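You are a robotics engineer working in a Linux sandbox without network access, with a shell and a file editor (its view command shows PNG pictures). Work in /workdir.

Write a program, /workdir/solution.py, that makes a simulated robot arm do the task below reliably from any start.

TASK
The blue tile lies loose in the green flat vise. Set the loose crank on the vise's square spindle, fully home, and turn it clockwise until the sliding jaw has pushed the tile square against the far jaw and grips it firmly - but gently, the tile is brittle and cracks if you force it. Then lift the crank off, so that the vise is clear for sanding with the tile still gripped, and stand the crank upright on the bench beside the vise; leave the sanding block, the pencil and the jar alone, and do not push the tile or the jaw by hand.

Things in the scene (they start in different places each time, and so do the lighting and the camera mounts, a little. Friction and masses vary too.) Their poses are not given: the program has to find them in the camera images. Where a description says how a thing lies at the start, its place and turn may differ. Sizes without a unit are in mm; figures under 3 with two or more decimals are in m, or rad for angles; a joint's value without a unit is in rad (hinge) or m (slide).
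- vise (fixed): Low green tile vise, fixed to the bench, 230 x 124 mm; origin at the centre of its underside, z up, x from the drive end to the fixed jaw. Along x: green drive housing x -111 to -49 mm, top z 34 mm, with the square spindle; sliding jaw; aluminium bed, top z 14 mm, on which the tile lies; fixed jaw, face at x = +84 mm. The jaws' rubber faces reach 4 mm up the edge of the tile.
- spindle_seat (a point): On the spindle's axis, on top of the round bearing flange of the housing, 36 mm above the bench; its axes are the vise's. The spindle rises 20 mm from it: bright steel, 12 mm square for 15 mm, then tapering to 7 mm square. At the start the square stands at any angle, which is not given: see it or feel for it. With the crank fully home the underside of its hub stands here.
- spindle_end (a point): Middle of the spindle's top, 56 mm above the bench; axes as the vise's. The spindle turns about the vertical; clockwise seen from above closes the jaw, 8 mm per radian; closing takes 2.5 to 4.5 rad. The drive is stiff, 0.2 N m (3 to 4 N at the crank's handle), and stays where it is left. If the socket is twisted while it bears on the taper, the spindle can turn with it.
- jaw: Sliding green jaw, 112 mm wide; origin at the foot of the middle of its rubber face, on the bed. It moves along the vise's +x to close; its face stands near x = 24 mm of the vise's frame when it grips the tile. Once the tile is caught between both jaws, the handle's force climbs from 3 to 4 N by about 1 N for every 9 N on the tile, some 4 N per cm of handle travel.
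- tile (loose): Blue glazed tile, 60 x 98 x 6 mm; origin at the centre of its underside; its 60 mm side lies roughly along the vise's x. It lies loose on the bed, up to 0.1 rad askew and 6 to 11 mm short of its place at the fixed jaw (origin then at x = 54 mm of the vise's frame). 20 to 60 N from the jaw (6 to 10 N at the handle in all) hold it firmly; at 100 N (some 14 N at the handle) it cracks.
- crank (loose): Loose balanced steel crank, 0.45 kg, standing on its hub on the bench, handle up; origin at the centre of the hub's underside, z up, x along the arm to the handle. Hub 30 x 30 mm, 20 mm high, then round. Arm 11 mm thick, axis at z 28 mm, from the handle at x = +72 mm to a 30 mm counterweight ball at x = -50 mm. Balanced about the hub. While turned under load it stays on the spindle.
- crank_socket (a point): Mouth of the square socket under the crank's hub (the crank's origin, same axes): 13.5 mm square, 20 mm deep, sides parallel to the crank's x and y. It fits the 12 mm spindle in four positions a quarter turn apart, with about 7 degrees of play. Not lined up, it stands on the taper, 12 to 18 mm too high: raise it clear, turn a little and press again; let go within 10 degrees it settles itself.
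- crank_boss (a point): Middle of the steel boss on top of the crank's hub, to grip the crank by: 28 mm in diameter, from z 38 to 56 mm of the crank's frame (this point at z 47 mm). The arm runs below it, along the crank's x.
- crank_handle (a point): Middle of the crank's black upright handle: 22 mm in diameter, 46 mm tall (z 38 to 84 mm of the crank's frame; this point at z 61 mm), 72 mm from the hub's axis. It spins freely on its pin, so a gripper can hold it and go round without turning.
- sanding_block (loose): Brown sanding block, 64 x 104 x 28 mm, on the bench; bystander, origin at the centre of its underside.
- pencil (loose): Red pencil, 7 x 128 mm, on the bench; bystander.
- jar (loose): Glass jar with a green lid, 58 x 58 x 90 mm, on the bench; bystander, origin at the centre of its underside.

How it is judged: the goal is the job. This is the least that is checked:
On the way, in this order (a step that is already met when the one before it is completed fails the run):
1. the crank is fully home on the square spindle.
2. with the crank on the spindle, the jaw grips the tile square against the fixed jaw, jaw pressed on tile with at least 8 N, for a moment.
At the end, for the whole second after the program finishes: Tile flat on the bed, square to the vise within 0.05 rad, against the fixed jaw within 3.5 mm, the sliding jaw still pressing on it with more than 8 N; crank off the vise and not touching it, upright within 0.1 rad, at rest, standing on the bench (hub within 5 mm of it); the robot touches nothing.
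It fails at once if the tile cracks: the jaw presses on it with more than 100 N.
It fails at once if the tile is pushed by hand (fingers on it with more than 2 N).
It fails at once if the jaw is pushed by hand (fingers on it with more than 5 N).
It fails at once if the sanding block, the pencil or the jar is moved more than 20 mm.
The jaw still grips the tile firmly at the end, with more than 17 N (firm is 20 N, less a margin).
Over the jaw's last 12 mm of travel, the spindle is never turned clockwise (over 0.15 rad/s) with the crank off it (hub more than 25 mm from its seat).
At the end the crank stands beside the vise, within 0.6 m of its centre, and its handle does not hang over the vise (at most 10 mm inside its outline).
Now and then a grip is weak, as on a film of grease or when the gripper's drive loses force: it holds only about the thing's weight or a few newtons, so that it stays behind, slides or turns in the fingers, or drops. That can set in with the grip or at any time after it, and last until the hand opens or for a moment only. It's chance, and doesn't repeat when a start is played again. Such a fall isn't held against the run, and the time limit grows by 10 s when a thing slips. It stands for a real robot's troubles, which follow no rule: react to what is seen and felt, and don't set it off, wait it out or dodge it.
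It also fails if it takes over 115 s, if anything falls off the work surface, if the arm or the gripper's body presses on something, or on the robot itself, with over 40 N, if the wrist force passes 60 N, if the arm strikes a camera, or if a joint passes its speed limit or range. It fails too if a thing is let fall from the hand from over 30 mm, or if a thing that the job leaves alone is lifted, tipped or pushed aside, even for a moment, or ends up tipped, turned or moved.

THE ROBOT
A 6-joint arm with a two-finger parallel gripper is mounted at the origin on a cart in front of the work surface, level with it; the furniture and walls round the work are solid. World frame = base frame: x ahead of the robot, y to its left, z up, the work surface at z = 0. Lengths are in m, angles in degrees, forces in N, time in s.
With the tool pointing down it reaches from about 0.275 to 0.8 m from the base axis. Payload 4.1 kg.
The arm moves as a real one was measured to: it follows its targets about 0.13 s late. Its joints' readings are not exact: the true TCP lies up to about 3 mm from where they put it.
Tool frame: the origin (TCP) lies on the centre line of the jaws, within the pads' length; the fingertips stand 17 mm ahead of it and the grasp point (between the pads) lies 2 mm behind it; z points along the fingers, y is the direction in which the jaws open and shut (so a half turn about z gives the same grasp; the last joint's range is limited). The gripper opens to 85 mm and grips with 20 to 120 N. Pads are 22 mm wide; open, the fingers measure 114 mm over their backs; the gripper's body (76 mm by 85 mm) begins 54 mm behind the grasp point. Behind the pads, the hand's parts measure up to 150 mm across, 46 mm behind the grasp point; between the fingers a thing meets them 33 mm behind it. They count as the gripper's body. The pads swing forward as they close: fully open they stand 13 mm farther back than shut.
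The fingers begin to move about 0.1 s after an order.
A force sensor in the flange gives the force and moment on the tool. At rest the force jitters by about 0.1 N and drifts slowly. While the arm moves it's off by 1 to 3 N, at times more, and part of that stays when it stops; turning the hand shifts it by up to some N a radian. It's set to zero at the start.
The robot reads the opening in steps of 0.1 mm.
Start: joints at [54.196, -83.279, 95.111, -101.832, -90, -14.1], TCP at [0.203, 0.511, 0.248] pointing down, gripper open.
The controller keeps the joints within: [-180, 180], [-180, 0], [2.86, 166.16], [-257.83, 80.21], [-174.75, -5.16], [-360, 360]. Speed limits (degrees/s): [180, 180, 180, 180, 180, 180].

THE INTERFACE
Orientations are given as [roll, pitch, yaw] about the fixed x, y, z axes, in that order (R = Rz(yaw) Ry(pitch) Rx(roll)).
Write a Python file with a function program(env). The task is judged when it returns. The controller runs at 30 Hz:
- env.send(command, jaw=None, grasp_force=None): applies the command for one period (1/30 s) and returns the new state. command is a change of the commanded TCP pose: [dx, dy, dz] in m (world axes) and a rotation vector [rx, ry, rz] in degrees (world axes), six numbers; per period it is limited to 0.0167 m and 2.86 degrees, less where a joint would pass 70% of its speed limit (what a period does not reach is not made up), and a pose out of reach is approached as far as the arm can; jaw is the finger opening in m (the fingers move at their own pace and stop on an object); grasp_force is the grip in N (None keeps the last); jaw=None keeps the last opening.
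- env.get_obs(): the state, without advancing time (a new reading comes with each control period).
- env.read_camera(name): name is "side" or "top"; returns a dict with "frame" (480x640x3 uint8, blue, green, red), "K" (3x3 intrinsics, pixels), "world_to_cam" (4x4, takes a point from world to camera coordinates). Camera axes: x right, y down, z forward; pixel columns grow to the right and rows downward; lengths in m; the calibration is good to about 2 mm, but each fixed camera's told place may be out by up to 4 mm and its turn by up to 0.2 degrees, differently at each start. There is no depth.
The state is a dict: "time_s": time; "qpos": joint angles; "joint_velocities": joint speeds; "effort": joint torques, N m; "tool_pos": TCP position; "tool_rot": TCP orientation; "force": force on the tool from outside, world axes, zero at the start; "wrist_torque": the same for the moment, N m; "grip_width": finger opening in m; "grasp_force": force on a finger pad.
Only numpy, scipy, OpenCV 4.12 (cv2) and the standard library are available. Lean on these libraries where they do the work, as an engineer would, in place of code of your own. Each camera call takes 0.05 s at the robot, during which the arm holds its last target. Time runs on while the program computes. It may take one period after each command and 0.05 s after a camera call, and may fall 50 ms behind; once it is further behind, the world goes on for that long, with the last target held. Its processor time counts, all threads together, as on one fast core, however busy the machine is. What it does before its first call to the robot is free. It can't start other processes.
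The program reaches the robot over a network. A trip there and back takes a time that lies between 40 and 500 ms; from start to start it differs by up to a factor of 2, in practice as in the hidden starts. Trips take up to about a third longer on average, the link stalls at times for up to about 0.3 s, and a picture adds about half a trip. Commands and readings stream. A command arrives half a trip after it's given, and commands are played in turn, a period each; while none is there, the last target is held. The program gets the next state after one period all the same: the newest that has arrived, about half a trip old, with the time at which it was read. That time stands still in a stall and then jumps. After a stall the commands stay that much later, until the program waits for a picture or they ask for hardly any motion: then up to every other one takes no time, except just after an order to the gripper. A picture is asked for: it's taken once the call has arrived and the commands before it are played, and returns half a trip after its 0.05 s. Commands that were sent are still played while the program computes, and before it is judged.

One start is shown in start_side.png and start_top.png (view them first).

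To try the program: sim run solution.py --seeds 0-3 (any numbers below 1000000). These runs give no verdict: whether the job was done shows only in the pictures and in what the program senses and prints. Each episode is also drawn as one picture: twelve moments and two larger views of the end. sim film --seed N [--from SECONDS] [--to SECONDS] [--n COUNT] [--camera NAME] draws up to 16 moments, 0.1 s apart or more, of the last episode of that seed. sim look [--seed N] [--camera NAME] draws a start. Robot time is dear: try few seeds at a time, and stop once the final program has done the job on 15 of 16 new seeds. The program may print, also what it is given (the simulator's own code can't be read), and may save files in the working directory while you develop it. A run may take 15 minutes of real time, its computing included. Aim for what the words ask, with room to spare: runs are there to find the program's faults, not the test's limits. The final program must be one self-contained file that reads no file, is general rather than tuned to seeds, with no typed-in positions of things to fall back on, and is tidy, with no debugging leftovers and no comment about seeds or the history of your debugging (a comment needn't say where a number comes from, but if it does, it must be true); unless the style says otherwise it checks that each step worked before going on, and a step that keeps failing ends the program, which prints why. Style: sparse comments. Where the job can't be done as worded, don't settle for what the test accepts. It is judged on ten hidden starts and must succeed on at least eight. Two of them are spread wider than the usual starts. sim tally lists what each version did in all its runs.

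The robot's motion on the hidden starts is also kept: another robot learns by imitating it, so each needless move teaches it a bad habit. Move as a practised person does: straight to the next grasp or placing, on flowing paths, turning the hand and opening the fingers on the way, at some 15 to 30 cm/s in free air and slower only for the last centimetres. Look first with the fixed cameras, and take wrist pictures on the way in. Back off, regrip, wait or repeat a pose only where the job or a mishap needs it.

View /workdir/start_side.png

View /workdir/start_top.png

```bash
cd /workdir; ls -la; sim --help; sim run --help; sim look --help; sim film --help; nproc; python3 -c "import cv2, scipy, numpy; print(cv2.__version__, scipy.__version__, numpy.__version__)"
```

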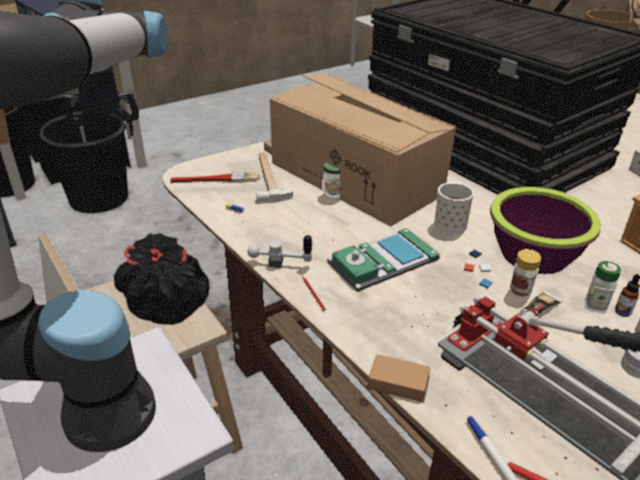

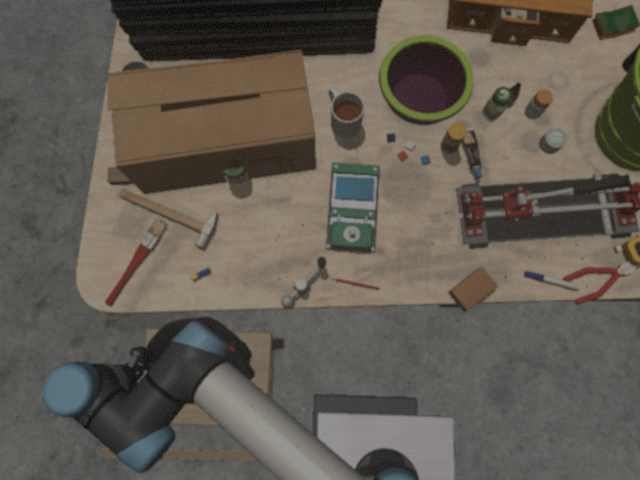

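```text
total 1048
drwxr-xr-x  3 agent agent   4096 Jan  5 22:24 .
drwxr-xr-x 23 root  root    4096 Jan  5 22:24 ..
drwxr-xr-x  2 agent agent   4096 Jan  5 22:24 pics
-rw-r--r--  1 agent agent 565864 Jan  1  1970 start_side.png
-rw-r--r--  1 agent agent 488440 Jan  1  1970 start_top.png
usage: sim [-h] {run,look,film,tally} ...

positional arguments:
  {run,look,film,tally}

options:
  -h, --help            show this help message and exit
usage: sim run [-h] [--seeds SEEDS] [--film] program

positional arguments:
  program

options:
  -h, --help     show this help message and exit
  --seeds SEEDS
  --film
usage: sim look [-h] [--seed SEED] [--camera CAMERA]

options:
  -h, --help       show this help message and exit
  --seed SEED
  --camera CAMERA
usage: sim film [-h] [--seed SEED] [--from START] [--to STOP] [--n N]
                [--camera CAMERA]

options:
  -h, --help       show this help message and exit
  --seed SEED
  --from START
  --to STOP
  --n N
  --camera CAMERA
4
4.12.0 1.16.1 2.3.5
```

```bash
cd /workdir; for s in 1 2 3; do sim look --seed $s; done; ls -la pics; sim tally
```

```text
picture: /workdir/pics/look_1.png
picture: /workdir/pics/look_2.png
picture: /workdir/pics/look_3.png
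total 1632
drwxr-xr-x 2 agent agent   4096 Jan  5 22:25 .
drwxr-xr-x 3 agent agent   4096 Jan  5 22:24 ..
-rw-r--r-- 1 agent agent 548527 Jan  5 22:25 look_1.png
-rw-r--r-- 1 agent agent 553271 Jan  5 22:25 look_2.png
-rw-r--r-- 1 agent agent 557008 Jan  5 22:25 look_3.png
no runs yet
```

View /workdir/pics/look_1.png

View /workdir/pics/look_2.png

View /workdir/pics/look_3.png

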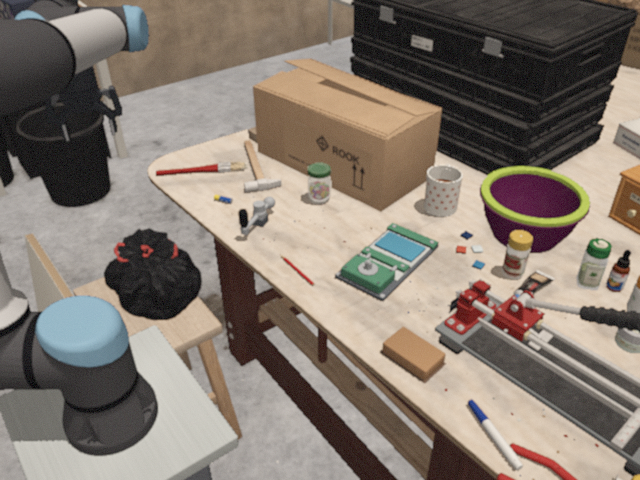

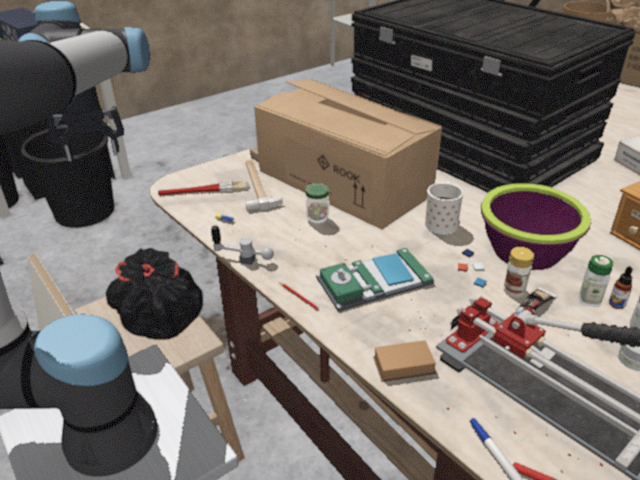

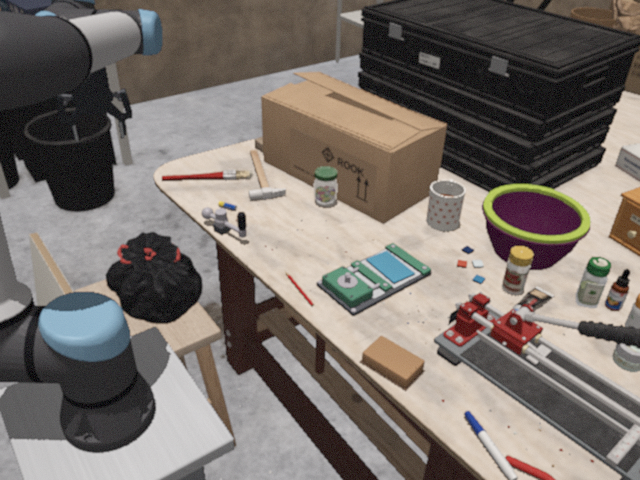

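```bash
cd /workdir; mkdir -p data; cat > grab.py <<'E'
import numpy as np, pickle, os, time
def program(env):
    o=env.get_obs(); d={'obs':o,'top':[],'side':[]}
    for i in range(2):
        for c in('top','side'):
            d[c].append(env.read_camera(c)); print(c, env.get_obs()['time_s'])
    tag='%.5f'%d['top'][0]['world_to_cam'][0][3]
    print('TAG',tag)
    pickle.dump(d,open('/workdir/data/g_%s.pkl'%tag,'wb'))
E
time sim run grab.py --seeds 0-11; ls data
```

```text
seed 0: ran (2.67 s)
  peaks (forces smoothed over 0.04 s; joint_speed as a share of its limit): {'wrist_N': 0.02, 'joint_speed': 0.0}
  printed:
    top 0.25
    side 0.5833
    top 0.9333
    side 1.275
    TAG 0.16728
seed 1: ran (2.33 s)
  peaks (forces smoothed over 0.04 s; joint_speed as a share of its limit): {'wrist_N': 0.02, 'joint_speed': 0.0}
  printed:
    top 0.1917
    side 0.4417
    top 0.7
    side 0.9583
    TAG 0.15583
seed 2: ran (2.44 s)
  peaks (forces smoothed over 0.04 s; joint_speed as a share of its limit): {'wrist_N': 0.02, 'joint_speed': 0.0}
  printed:
    top 0.2083
    side 0.5
    top 0.7833
    side 1.0667
    TAG 0.16648
seed 3: ran (2.54 s)
  peaks (forces smoothed over 0.04 s; joint_speed as a share of its limit): {'wrist_N': 0.02, 'joint_speed': 0.0}
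  printed:
    top 0.225
    side 0.5417
    top 0.85
    side 1.1583
    TAG 0.16173
seed 4: ran (2.57 s)
  peaks (forces smoothed over 0.04 s; joint_speed as a share of its limit): {'wrist_N': 0.02, 'joint_speed': 0.0}
  printed:
    top 0.2333
    side 0.55
    top 0.8667
    side 1.1833
    TAG 0.18180
seed 5: ran (2.71 s)
  peaks (forces smoothed over 0.04 s; joint_speed as a share of its limit): {'wrist_N': 0.02, 'joint_speed': 0.0}
  printed:
    top 0.25
    side 0.6083
    top 0.9583
    side 1.3083
    TAG 0.16924
seed 6: ran (2.44 s)
  peaks (forces smoothed over 0.04 s; joint_speed as a share of its limit): {'wrist_N': 0.02, 'joint_speed': 0.0}
  printed:
    top 0.2083
    side 0.4917
    top 0.7833
    side 1.0667
    TAG 0.11399
seed 7: ran (2.87 s)
  peaks (forces smoothed over 0.04 s; joint_speed as a share of its limit): {'wrist_N': 0.02, 'joint_speed': 0.0}
  printed:
    top 0.2833
    side 0.675
    top 1.0667
    side 1.4583
    TAG 0.13821
seed 8: ran (2.57 s)
  peaks (forces smoothed over 0.04 s; joint_speed as a share of its limit): {'wrist_N': 0.02, 'joint_speed': 0.0}
  printed:
    top 0.2333
    side 0.55
    top 0.8667
    side 1.1833
    TAG 0.19448
seed 9: ran (2.33 s)
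  peaks (forces smoothed over 0.04 s; joint_speed as a share of its limit): {'wrist_N': 0.02, 'joint_speed': 0.0}
  printed:
    top 0.1917
    side 0.45
    top 0.7083
    side 0.9583
    TAG 0.12743
seed 10: ran (2.74 s)
  peaks (forces smoothed over 0.04 s; joint_speed as a share of its limit): {'wrist_N': 0.02, 'joint_speed': 0.0}
  printed:
    top 0.2583
    side 0.625
    top 0.9833
    side 1.3417
    TAG 0.19497
seed 11: ran (2.79 s)
  peaks (forces smoothed over 0.04 s; joint_speed as a share of its limit): {'wrist_N': 0.02, 'joint_speed': 0.0}
  printed:
    top 0.2667
    side 0.6333
    top 1.0083
    side 1.3833
    TAG 0.14699
12 run
g_0.11399.pkl
g_0.12743.pkl
g_0.13821.pkl
g_0.14699.pkl
g_0.15583.pkl
g_0.16173.pkl
g_0.16648.pkl
g_0.16728.pkl
g_0.16924.pkl
g_0.18180.pkl
g_0.19448.pkl
g_0.19497.pkl

real	0m17.045s
user	0m0.020s
sys	0m0.008s
```

```bash
cd /workdir; i=0; for t in 0.16728 0.15583 0.16648 0.16173 0.18180 0.16924 0.11399 0.13821 0.19448 0.12743 0.19497 0.14699; do mv data/g_$t.pkl data/s$i.pkl; i=$((i+1)); done
cat > v.py <<'E'
import pickle,numpy as np,cv2
np.set_printoptions(precision=4,suppress=True)
def load(i): return pickle.load(open(f'data/s{i}.pkl','rb'))
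def proj(c,P):
    P=np.asarray(P,float); T=np.array(c['world_to_cam']); q=(P@T[:3,:3].T+T[:3,3])@np.array(c['K']).T
    return q[...,:2]/q[...,2:]
def ortho(c,img,z,x0,x1,y0,y1,r):
    X,Y=np.meshgrid(np.arange(x1,x0,-r),np.arange(y1,y0,-r),indexing='ij')
    u=proj(c,np.stack([X,Y,X*0+z],-1)).astype(np.float32)
    return cv2.remap(img,u[...,0],u[...,1],cv2.INTER_CUBIC)
if __name__=='__main__':
    d=load(0); print(d['obs'])
    for c in('top','side'):
        print(d[c][0].keys(),np.array(d[c][0]['K']),np.linalg.inv(d[c][0]['world_to_cam']))
        print((d[c][0]['frame'].astype(float)-d[c][1]['frame']).std())
    ims=[ortho(load(i)['top'][0],load(i)['top'][0]['frame'],0,.3,.85,-.3,.5,.0016) for i in range(12)]
    cv2.imwrite('o.png',np.vstack([np.hstack(ims[k:k+3]) for k in range(0,12,3)]))
E
python3 v.py
```

View /workdir/o.png

```text
{'time_s': 0.0, 'qpos': array([  54.1961,  -83.2794,   95.1115, -101.8316,  -90.0002,  -14.1009]), 'joint_velocities': array([ 0.073 , -0.0553, -0.1621, -0.0713, -0.1535, -0.0038]), 'effort': array([  0.0029, -28.0051, -22.6834,  -2.5186,   0.0008,   0.0014]), 'tool_pos': array([0.2034, 0.511 , 0.2483]), 'tool_rot': array([179.9999,   0.0005,  68.297 ]), 'force': array([0., 0., 0.]), 'wrist_torque': array([-0.    , -0.0006,  0.0004]), 'grasp_force': 0.0, 'grip_width': 0.085396}
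dict_keys(['frame', 'K', 'world_to_cam']) [[552.5003   0.     319.1108]
 [  0.     552.5003 245.8747]
 [  0.       0.       1.    ]] [[-0.0028 -0.9768  0.2141  0.2654]
 [-1.      0.0025 -0.0018  0.1682]
 [ 0.0012 -0.2141 -0.9768  1.3505]
 [ 0.      0.      0.      1.    ]]
3.6012354941025704
dict_keys(['frame', 'K', 'world_to_cam']) [[605.7666   0.     318.0144]
 [  0.     605.7666 237.9917]
 [  0.       0.       1.    ]] [[ 0.7962 -0.3613  0.4853 -0.1064]
 [-0.6047 -0.4509  0.6565 -0.723 ]
 [-0.0183 -0.8162 -0.5775  0.8257]
 [ 0.      0.      0.      1.    ]]
4.326846859309012
```

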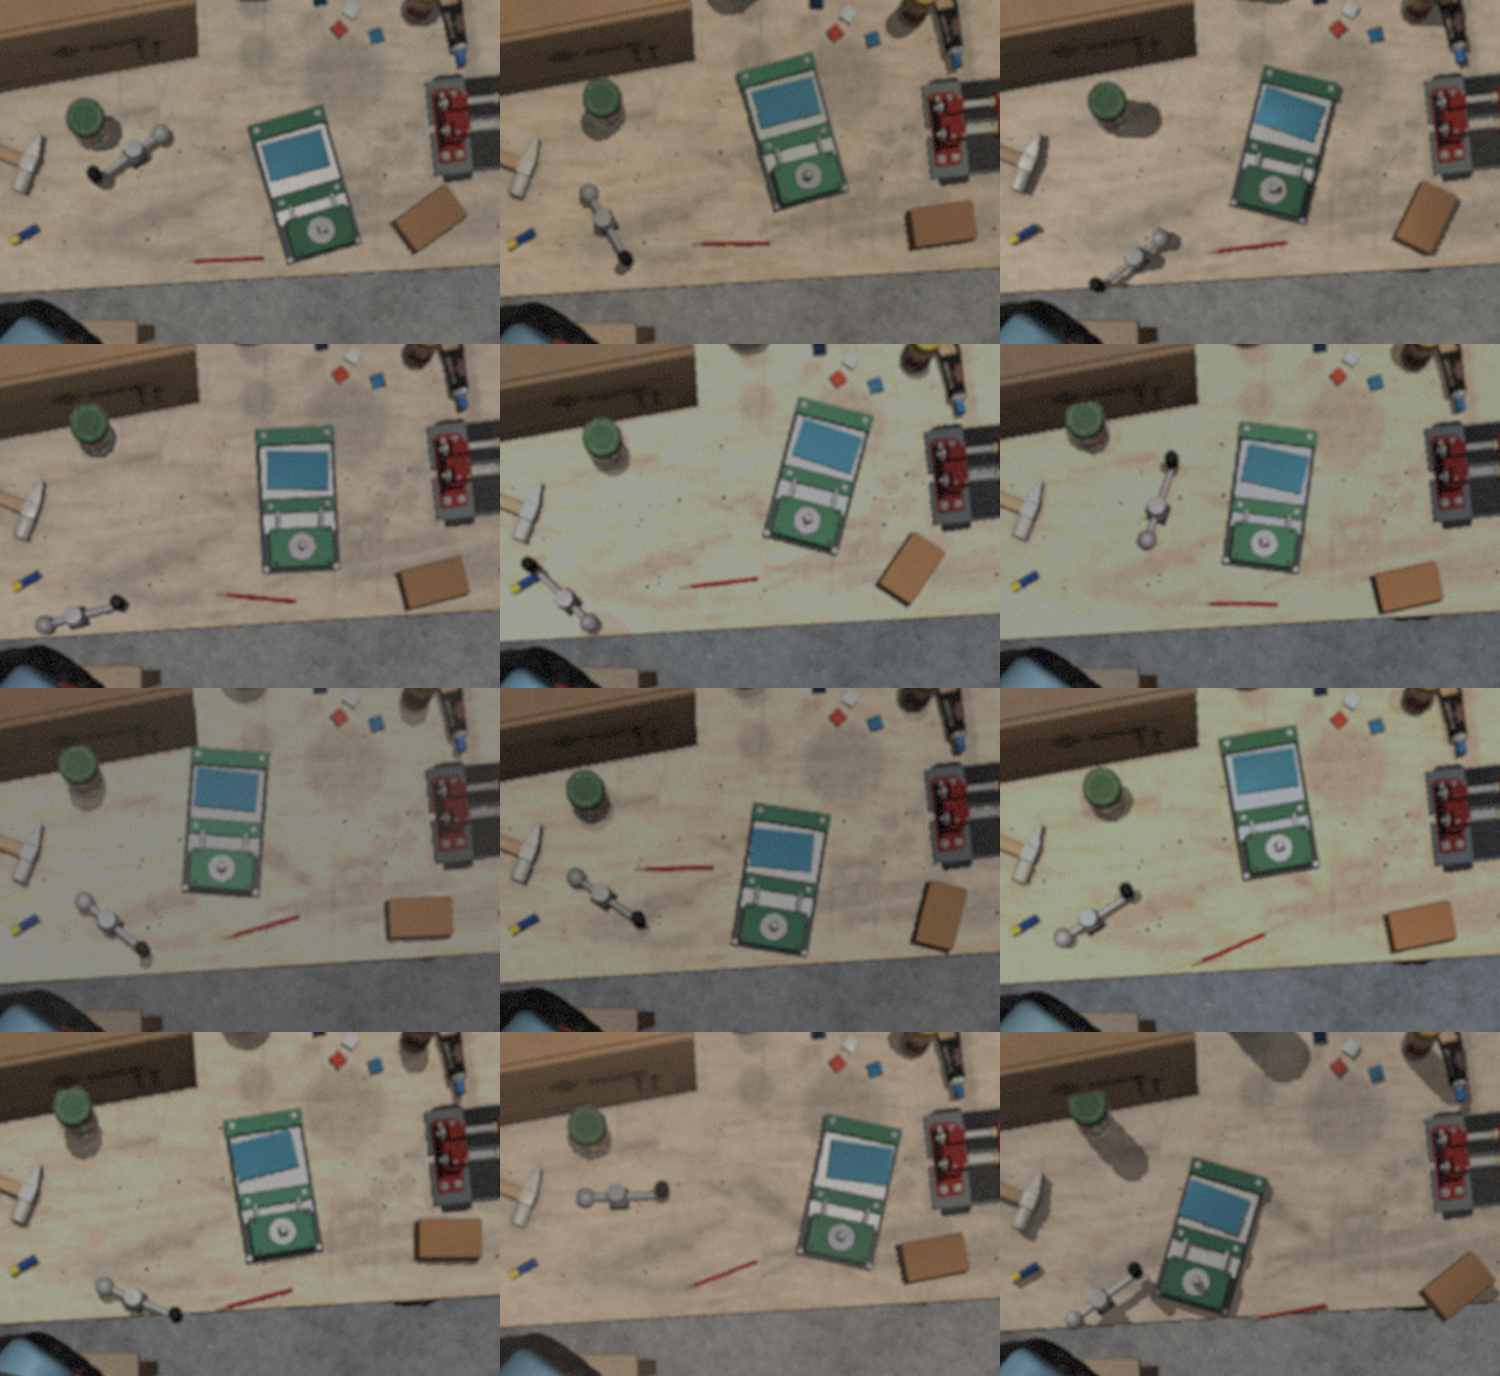

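```bash
cd /workdir; cat > v2.py <<'E'
from v import *
def w(px,py,i): 
    return np.array([.85-(py-344*(i//3))*.0016,.5-(px-500*(i%3))*.0016,0])
V={0:(305,190),1:(795,135),5:(1268,500),11:(1208,1240)};C={0:(132,155),1:(605,222),5:(1158,503),11:(1104,1297)}
rows=[]
for i in V:
    d=load(i);r=[]
    for P in (w(*V[i],i),w(*C[i],i)):
        for c in('top','side'):
            u=proj(d[c][0],P+[0,0,.02]).astype(int); im=(d[c][0]['frame']/2+d[c][1]['frame']/2).astype(np.uint8)
            s=60 if len(r)<2 else 40
            r.append(cv2.resize(im[u[1]-s:u[1]+s,u[0]-s:u[0]+s],(480,480),interpolation=cv2.INTER_CUBIC))
    rows.append(np.hstack(r))
cv2.imwrite('o.png',np.vstack(rows))
E
python3 v2.py
```

View /workdir/o.png

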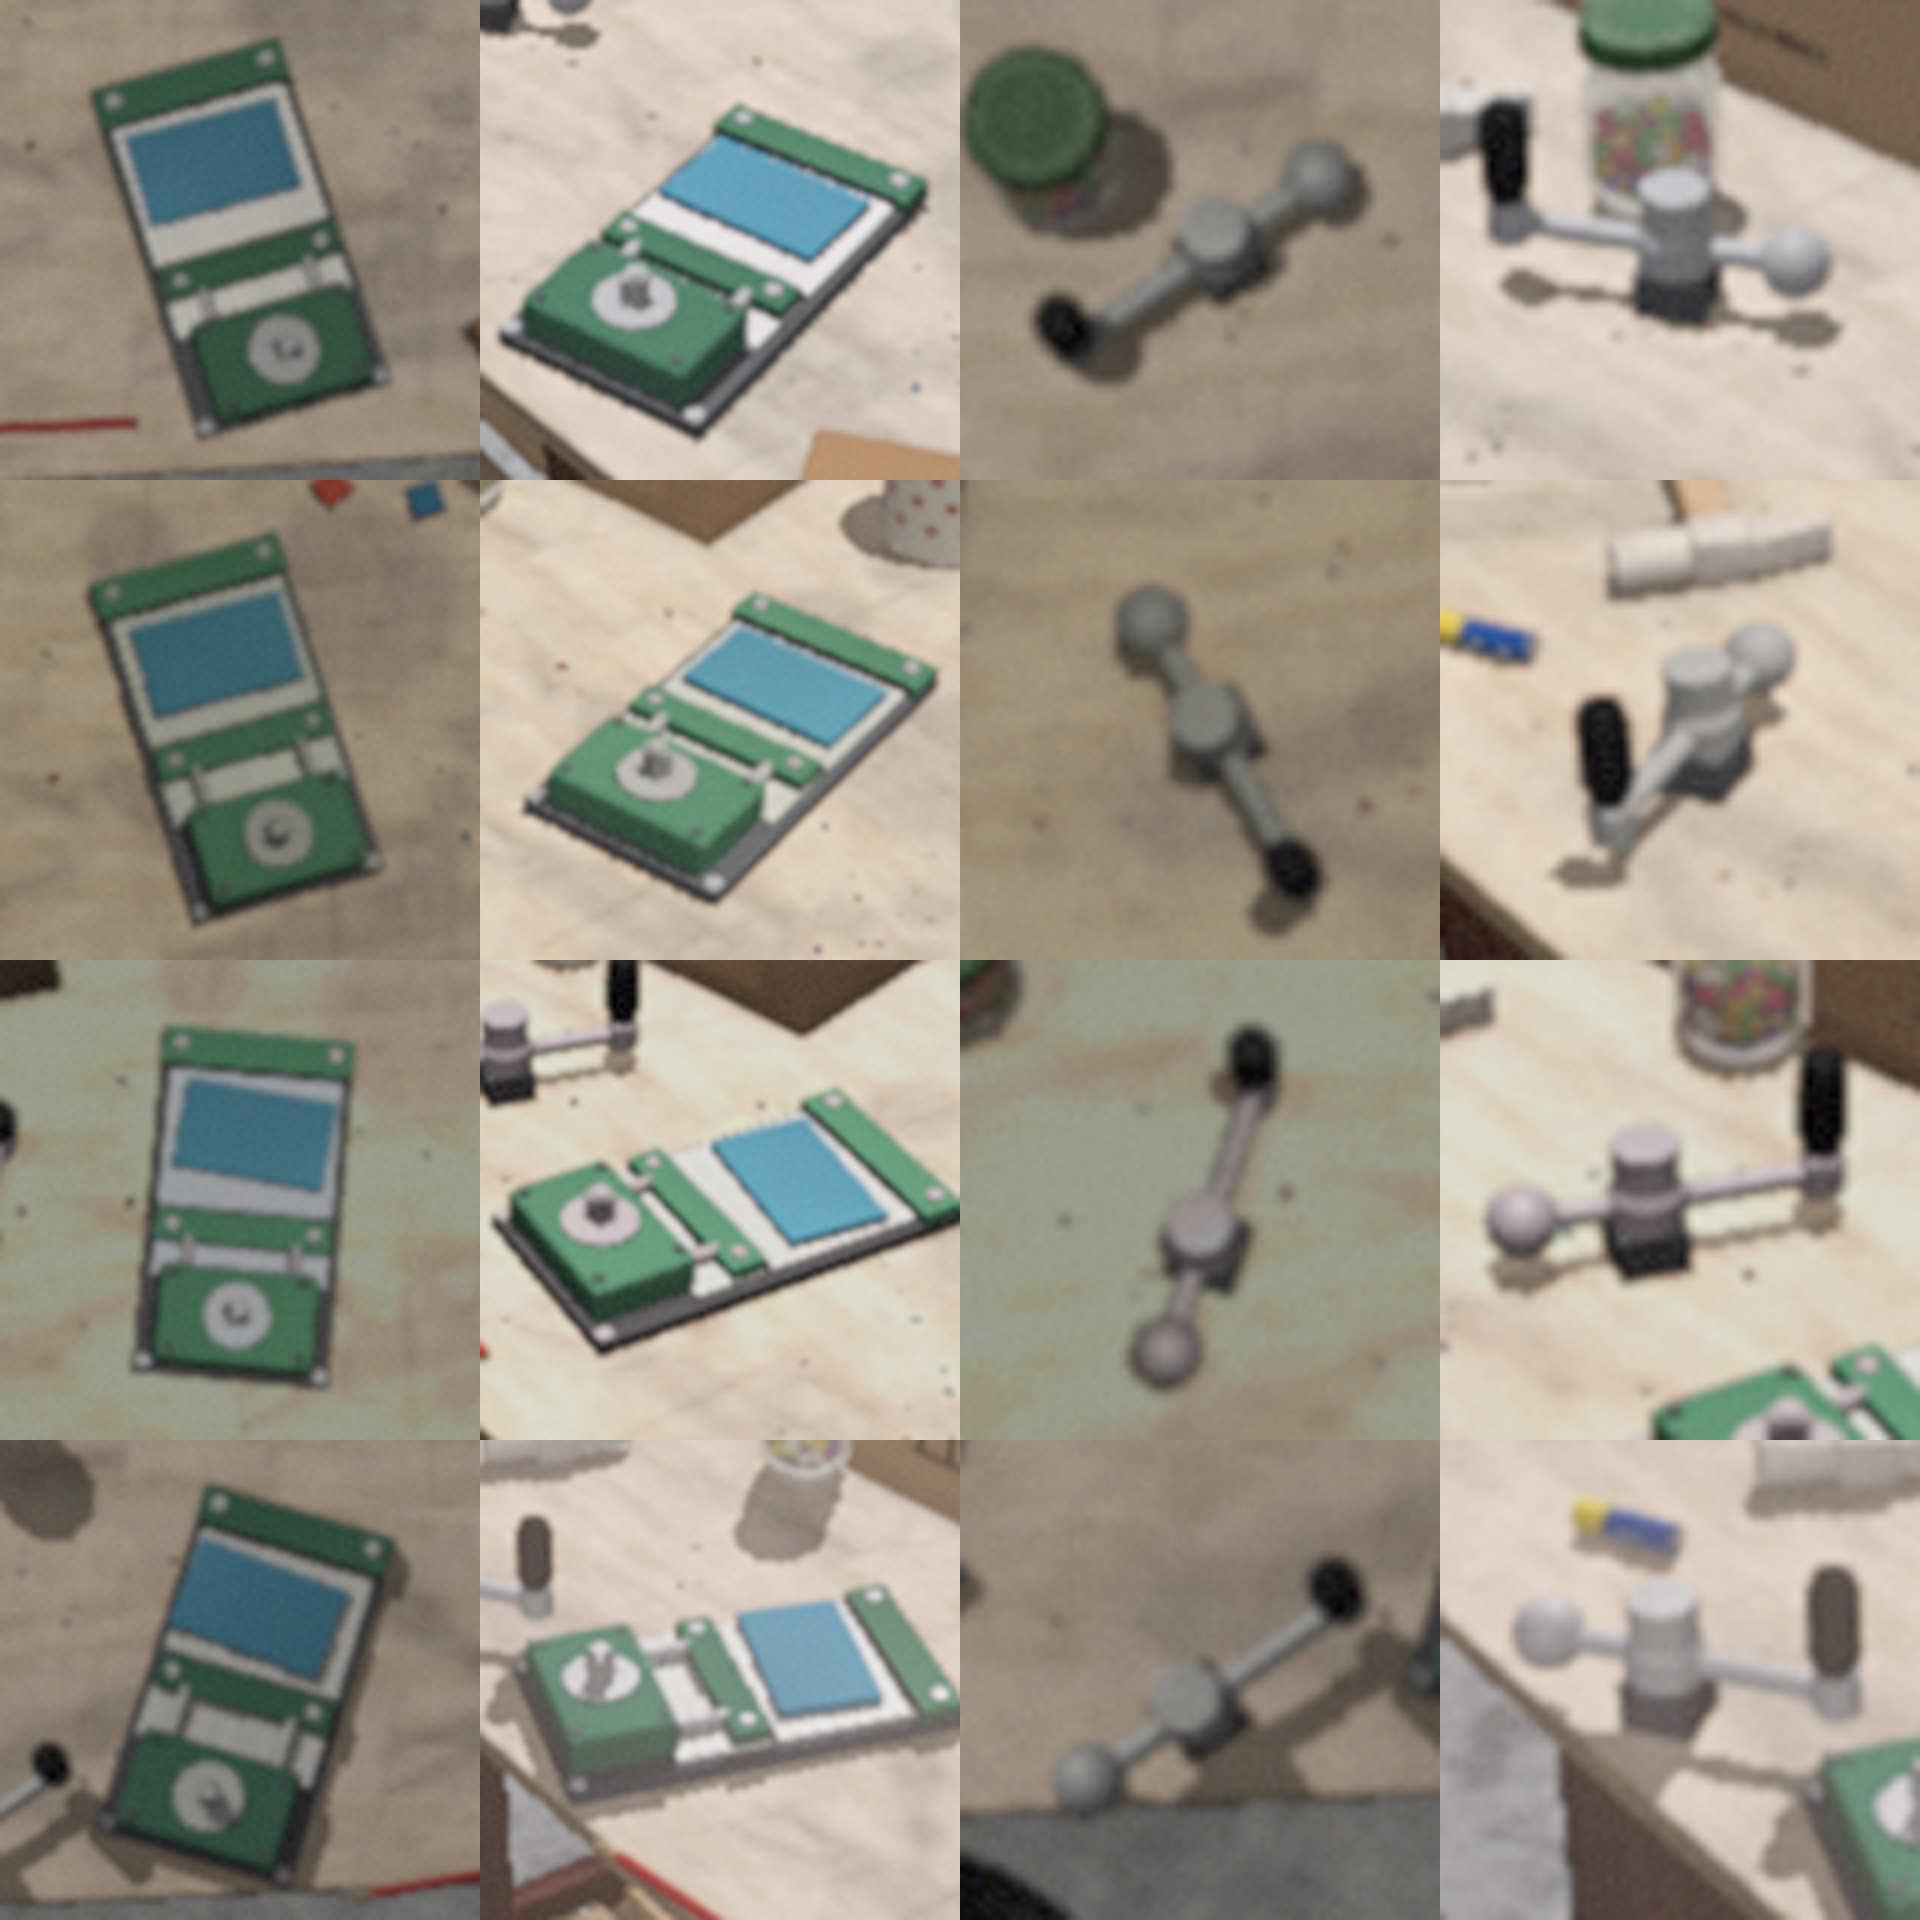

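```bash
cd /workdir; cat > vis.py <<'E'
import cv2
import numpy as np
from scipy import ndimage
from scipy.optimize import least_squares
from scipy.spatial.transform import Rotation

SEAT_Z, SPINDLE_TOP, SPINDLE_X = 0.036, 0.056, -0.080
HANDLE_X, BALL_X = 0.072, -0.050


class Failure(Exception):
    pass


def rot_z(deg):
    c, s = np.cos(np.radians(deg)), np.sin(np.radians(deg))
    return np.array([[c, -s, 0], [s, c, 0], [0, 0, 1]])


def wrap(deg, period=360):
    return (deg + period / 2) % period - period / 2


def heading(v):
    return np.degrees(np.arctan2(v[1], v[0]))


class View:
    def __init__(self, shot):
        self.image = shot["frame"].astype(np.float32)
        pose = np.asarray(shot["world_to_cam"], float)
        self.matrix = np.asarray(shot["K"], float) @ pose[:3, :3]
        self.eye = -pose[:3, :3].T @ pose[:3, 3]

    def project(self, points):
        q = (np.asarray(points) - self.eye) @ self.matrix.T
        return q[..., :2] / q[..., 2:]

    def rays(self, pixels):
        inverse = np.linalg.inv(self.matrix)
        d = np.asarray(pixels) @ inverse[:, :2].T + inverse[:, 2]
        return d / np.linalg.norm(d, axis=-1, keepdims=True)

    def on_plane(self, pixels, z):
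        d = self.rays(pixels)
        return self.eye + d * (z - self.eye[2]) / d[..., 2:]

    def sample(self, points, image=None):
        """Image values at a two-dimensional array of world points."""
        return cv2.remap(self.image if image is None else image, self.project(points).astype(np.float32), None,
                         cv2.INTER_LINEAR, borderMode=cv2.BORDER_REPLICATE)


def greenness(bgr):
    return (bgr[..., 1] - np.maximum(bgr[..., 0], bgr[..., 2])) / (bgr[..., 1] + 10)


def blueness(bgr):
    return (bgr[..., 0] - bgr[..., 2]) / (bgr[..., 0] + 10) * (bgr[..., 0] > 0.95 * bgr[..., 1])


def blobs(mask, least, most):
    labels, _ = ndimage.label(mask)
    for k, box in enumerate(ndimage.find_objects(labels), 1):
        if (box[0].stop - box[0].start) * (box[1].stop - box[1].start) >= least:
            rows, cols = np.nonzero(labels[box] == k)
            if least <= len(rows) <= most:
                yield np.column_stack([cols + box[1].start, rows + box[0].start])


def plane_grid(xs, ys, z):
    return np.stack(np.broadcast_arrays(np.asarray(xs)[:, None], np.asarray(ys)[None], z), -1)


def fit_flange(view, guess):
    """Centre of the bright flange on the green housing, or None."""
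    span = np.arange(-0.045, 0.0451, 0.0015)
    grid = plane_grid(span, span, 0.035) + [guess[0], guess[1], 0]
    radius = np.hypot(*np.meshgrid(span[11:-11], span[11:-11]))
    disc = (radius > 0.022).astype(np.float32)
    match = cv2.matchTemplate(greenness(view.sample(grid)), disc, cv2.TM_CCOEFF_NORMED)
    _, score, _, (col, row) = cv2.minMaxLoc(match)
    if score < 0.6:
        return None
    centre = grid[row + 11, col + 11].copy()
    # The far rim is left out, as the spindle may stand before it.
    away = np.radians(heading(centre - view.eye) + np.linspace(25, 335, 63))
    spokes = np.column_stack([np.cos(away), np.sin(away), 0 * away])
    radii = np.arange(0.016, 0.0281, 0.00025)
    for _ in range(3):
        red = view.sample(centre + spokes[:, None] * radii[:, None])[..., 2]
        slope = np.maximum(-ndimage.gaussian_filter1d(red, 3, axis=1, order=1, mode="nearest"), 0) ** 3 + 1e-9
        rim = centre[:2] + spokes[:, :2] * (slope @ radii / slope.sum(1))[:, None]
        fit = least_squares(lambda c: np.linalg.norm(rim - c[:2], axis=1) - c[2], [*centre[:2], 0.022],
                            loss="cauchy", f_scale=0.0007)
        centre[:2] = fit.x[:2]
    return np.array([*centre[:2], SEAT_Z])


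class Vise:
    """The vise as the top camera sees it."""

    def __init__(self, top):
        smooth = cv2.GaussianBlur(top.image, (0, 0), 0.8)
        greens = [top.on_plane(b, 0.028)[:, :2] for b in blobs(greenness(smooth) > 0.13, 60, 4000)]
        for blob in blobs(blueness(smooth) > 0.25, 500, 1600):
            centre, size, _ = cv2.minAreaRect(top.on_plane(blob, 0.020)[:, :2].astype(np.float32))
            if abs(min(size) - 0.060) < 0.012 and abs(max(size) - 0.098) < 0.012 and self._fit(top, centre, greens):
                return
        raise Failure("the vise with its tile is not to be seen")

    def _fit(self, top, tile, greens):
        near = [g for g in greens if np.linalg.norm(g.mean(0) - tile) < 0.145]
        if not near:
            return False
        housing = max(near, key=len)
        housing = housing[np.linalg.norm(housing - tile, axis=1) > 0.095]
        if len(housing) < 200:
            return False
        self.seat = fit_flange(top, cv2.minAreaRect(housing.astype(np.float32))[0])
        if self.seat is None:
            return False
        self.yaw = heading(tile - self.seat[:2])
        across = np.arange(-0.085, 0.0851, 0.001)
        for _ in range(3):
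            fixed_jaw = top.sample(self.to_world(plane_grid(np.arange(0.090, 0.104, 0.002), across, 0.022)))
            green = across[greenness(fixed_jaw).max(0) > 0.15]
            if len(green) < 80:
                return False
            self.yaw += np.degrees((green[0] + green[-1]) / 2 / (0.097 - SPINDLE_X))
        return True

    def to_world(self, points):
        return (np.asarray(points) - [SPINDLE_X, 0, SEAT_Z]) @ rot_z(self.yaw).T + self.seat
E
cat > t1.py <<'E'
from v import load
from vis import *
import time
np.set_printoptions(precision=1,suppress=True)
ims=[];S=[]
for i in range(12):
    d=load(i)
    for k in range(2):
        t=time.time();top=View(d['top'][k]);side=View(d['side'][k]);v=Vise(top);s=fit_flange(side,v.seat)
        print(i,v.seat*1e3,(s-v.seat)*1e3,round(v.yaw,1),round(time.time()-t,3))
    g=v.to_world(plane_grid(np.arange(.13,-.13,-.0005),np.arange(.075,-.075,-.0005),.02))
    ims.append(top.sample(g)*1.5)
cv2.imwrite('o.png',np.vstack([np.hstack(ims[:6]),np.hstack(ims[6:])]))
E
python3 t1.py
```

View /workdir/o.png

```text
0 [475.3 -11.2  36. ] [-11.5  -2.9   0. ] 17.5 0.038
0 [475.5 -10.6  36. ] [-11.9  -5.8   0. ] 17.5 0.043
1 [554.6  -3.8  36. ] [1.7 2.1 0. ] 20.2 0.05
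1 [556.3   4.6  36. ] [ 1.3 -9.1  0. ] 17.7 0.023
2 [528.8  51.7  36. ] [-5.9  0.1  0. ] -9.1 0.021
2 [528.3  55.   36. ] [-3.3  7.1  0. ] -10.2 0.022
3 [514.1   6.7  36. ] [-2.2  8.4  0. ] 7.6 0.024
3 [515.8   5.1  36. ] [-7.6  3.7  0. ] 8.2 0.026
4 [548.4   2.8  36. ] [5.8 1.6 0. ] -10.4 0.03
4 [548.6   2.7  36. ] [5.8 2.7 0. ] -10.4 0.026
5 [513.7  67.3  36. ] [-5.2  5.   0. ] -2.9 0.023
5 [513.6  66.6  36. ] [-0.4  2.3  0. ] -2.8 0.029
6 [544.5 131.3  36. ] [2.4 5.3 0. ] 0.8 0.024
6 [545.  130.5  36. ] [0.6 7.5 0. ] 0.9 0.033
7 [452.6  50.9  36. ] [-6.8  4.2  0. ] -4.0 0.024
7 [451.3  50.6  36. ] [-5.5  8.   0. ] -4.0 0.028
8 [580.3  45.5  36. ] [-1.3 -5.3  0. ] 13.3 0.025
8 [580.9  43.2  36. ] [ -5.2 -10.7   0. ] 14.0 0.023
9 [518.4  42.7  36. ] [-10.6  -0.6   0. ] 12.1 0.024
9 [517.1  37.6  36. ] [-6.1 12.   0. ] 13.7 0.031
10 [504.1 -52.3  36. ] [-0.5  9.8  0. ] -6.9 0.021
10 [505.2 -55.   36. ] [-6.2  5.2  0. ] -6.3 0.027
11 [433.9 174.1  36. ] [ 5.5 -0.4  0. ] -12.0 0.03
11 [432.8 173.7  36. ] [7.  0.7 0. ] -11.7 0.023
[ WARN:0@1.098] global loadsave.cpp:1063 imwrite_ Unsupported depth image for selected encoder is fallbacked to CV_8U.
```

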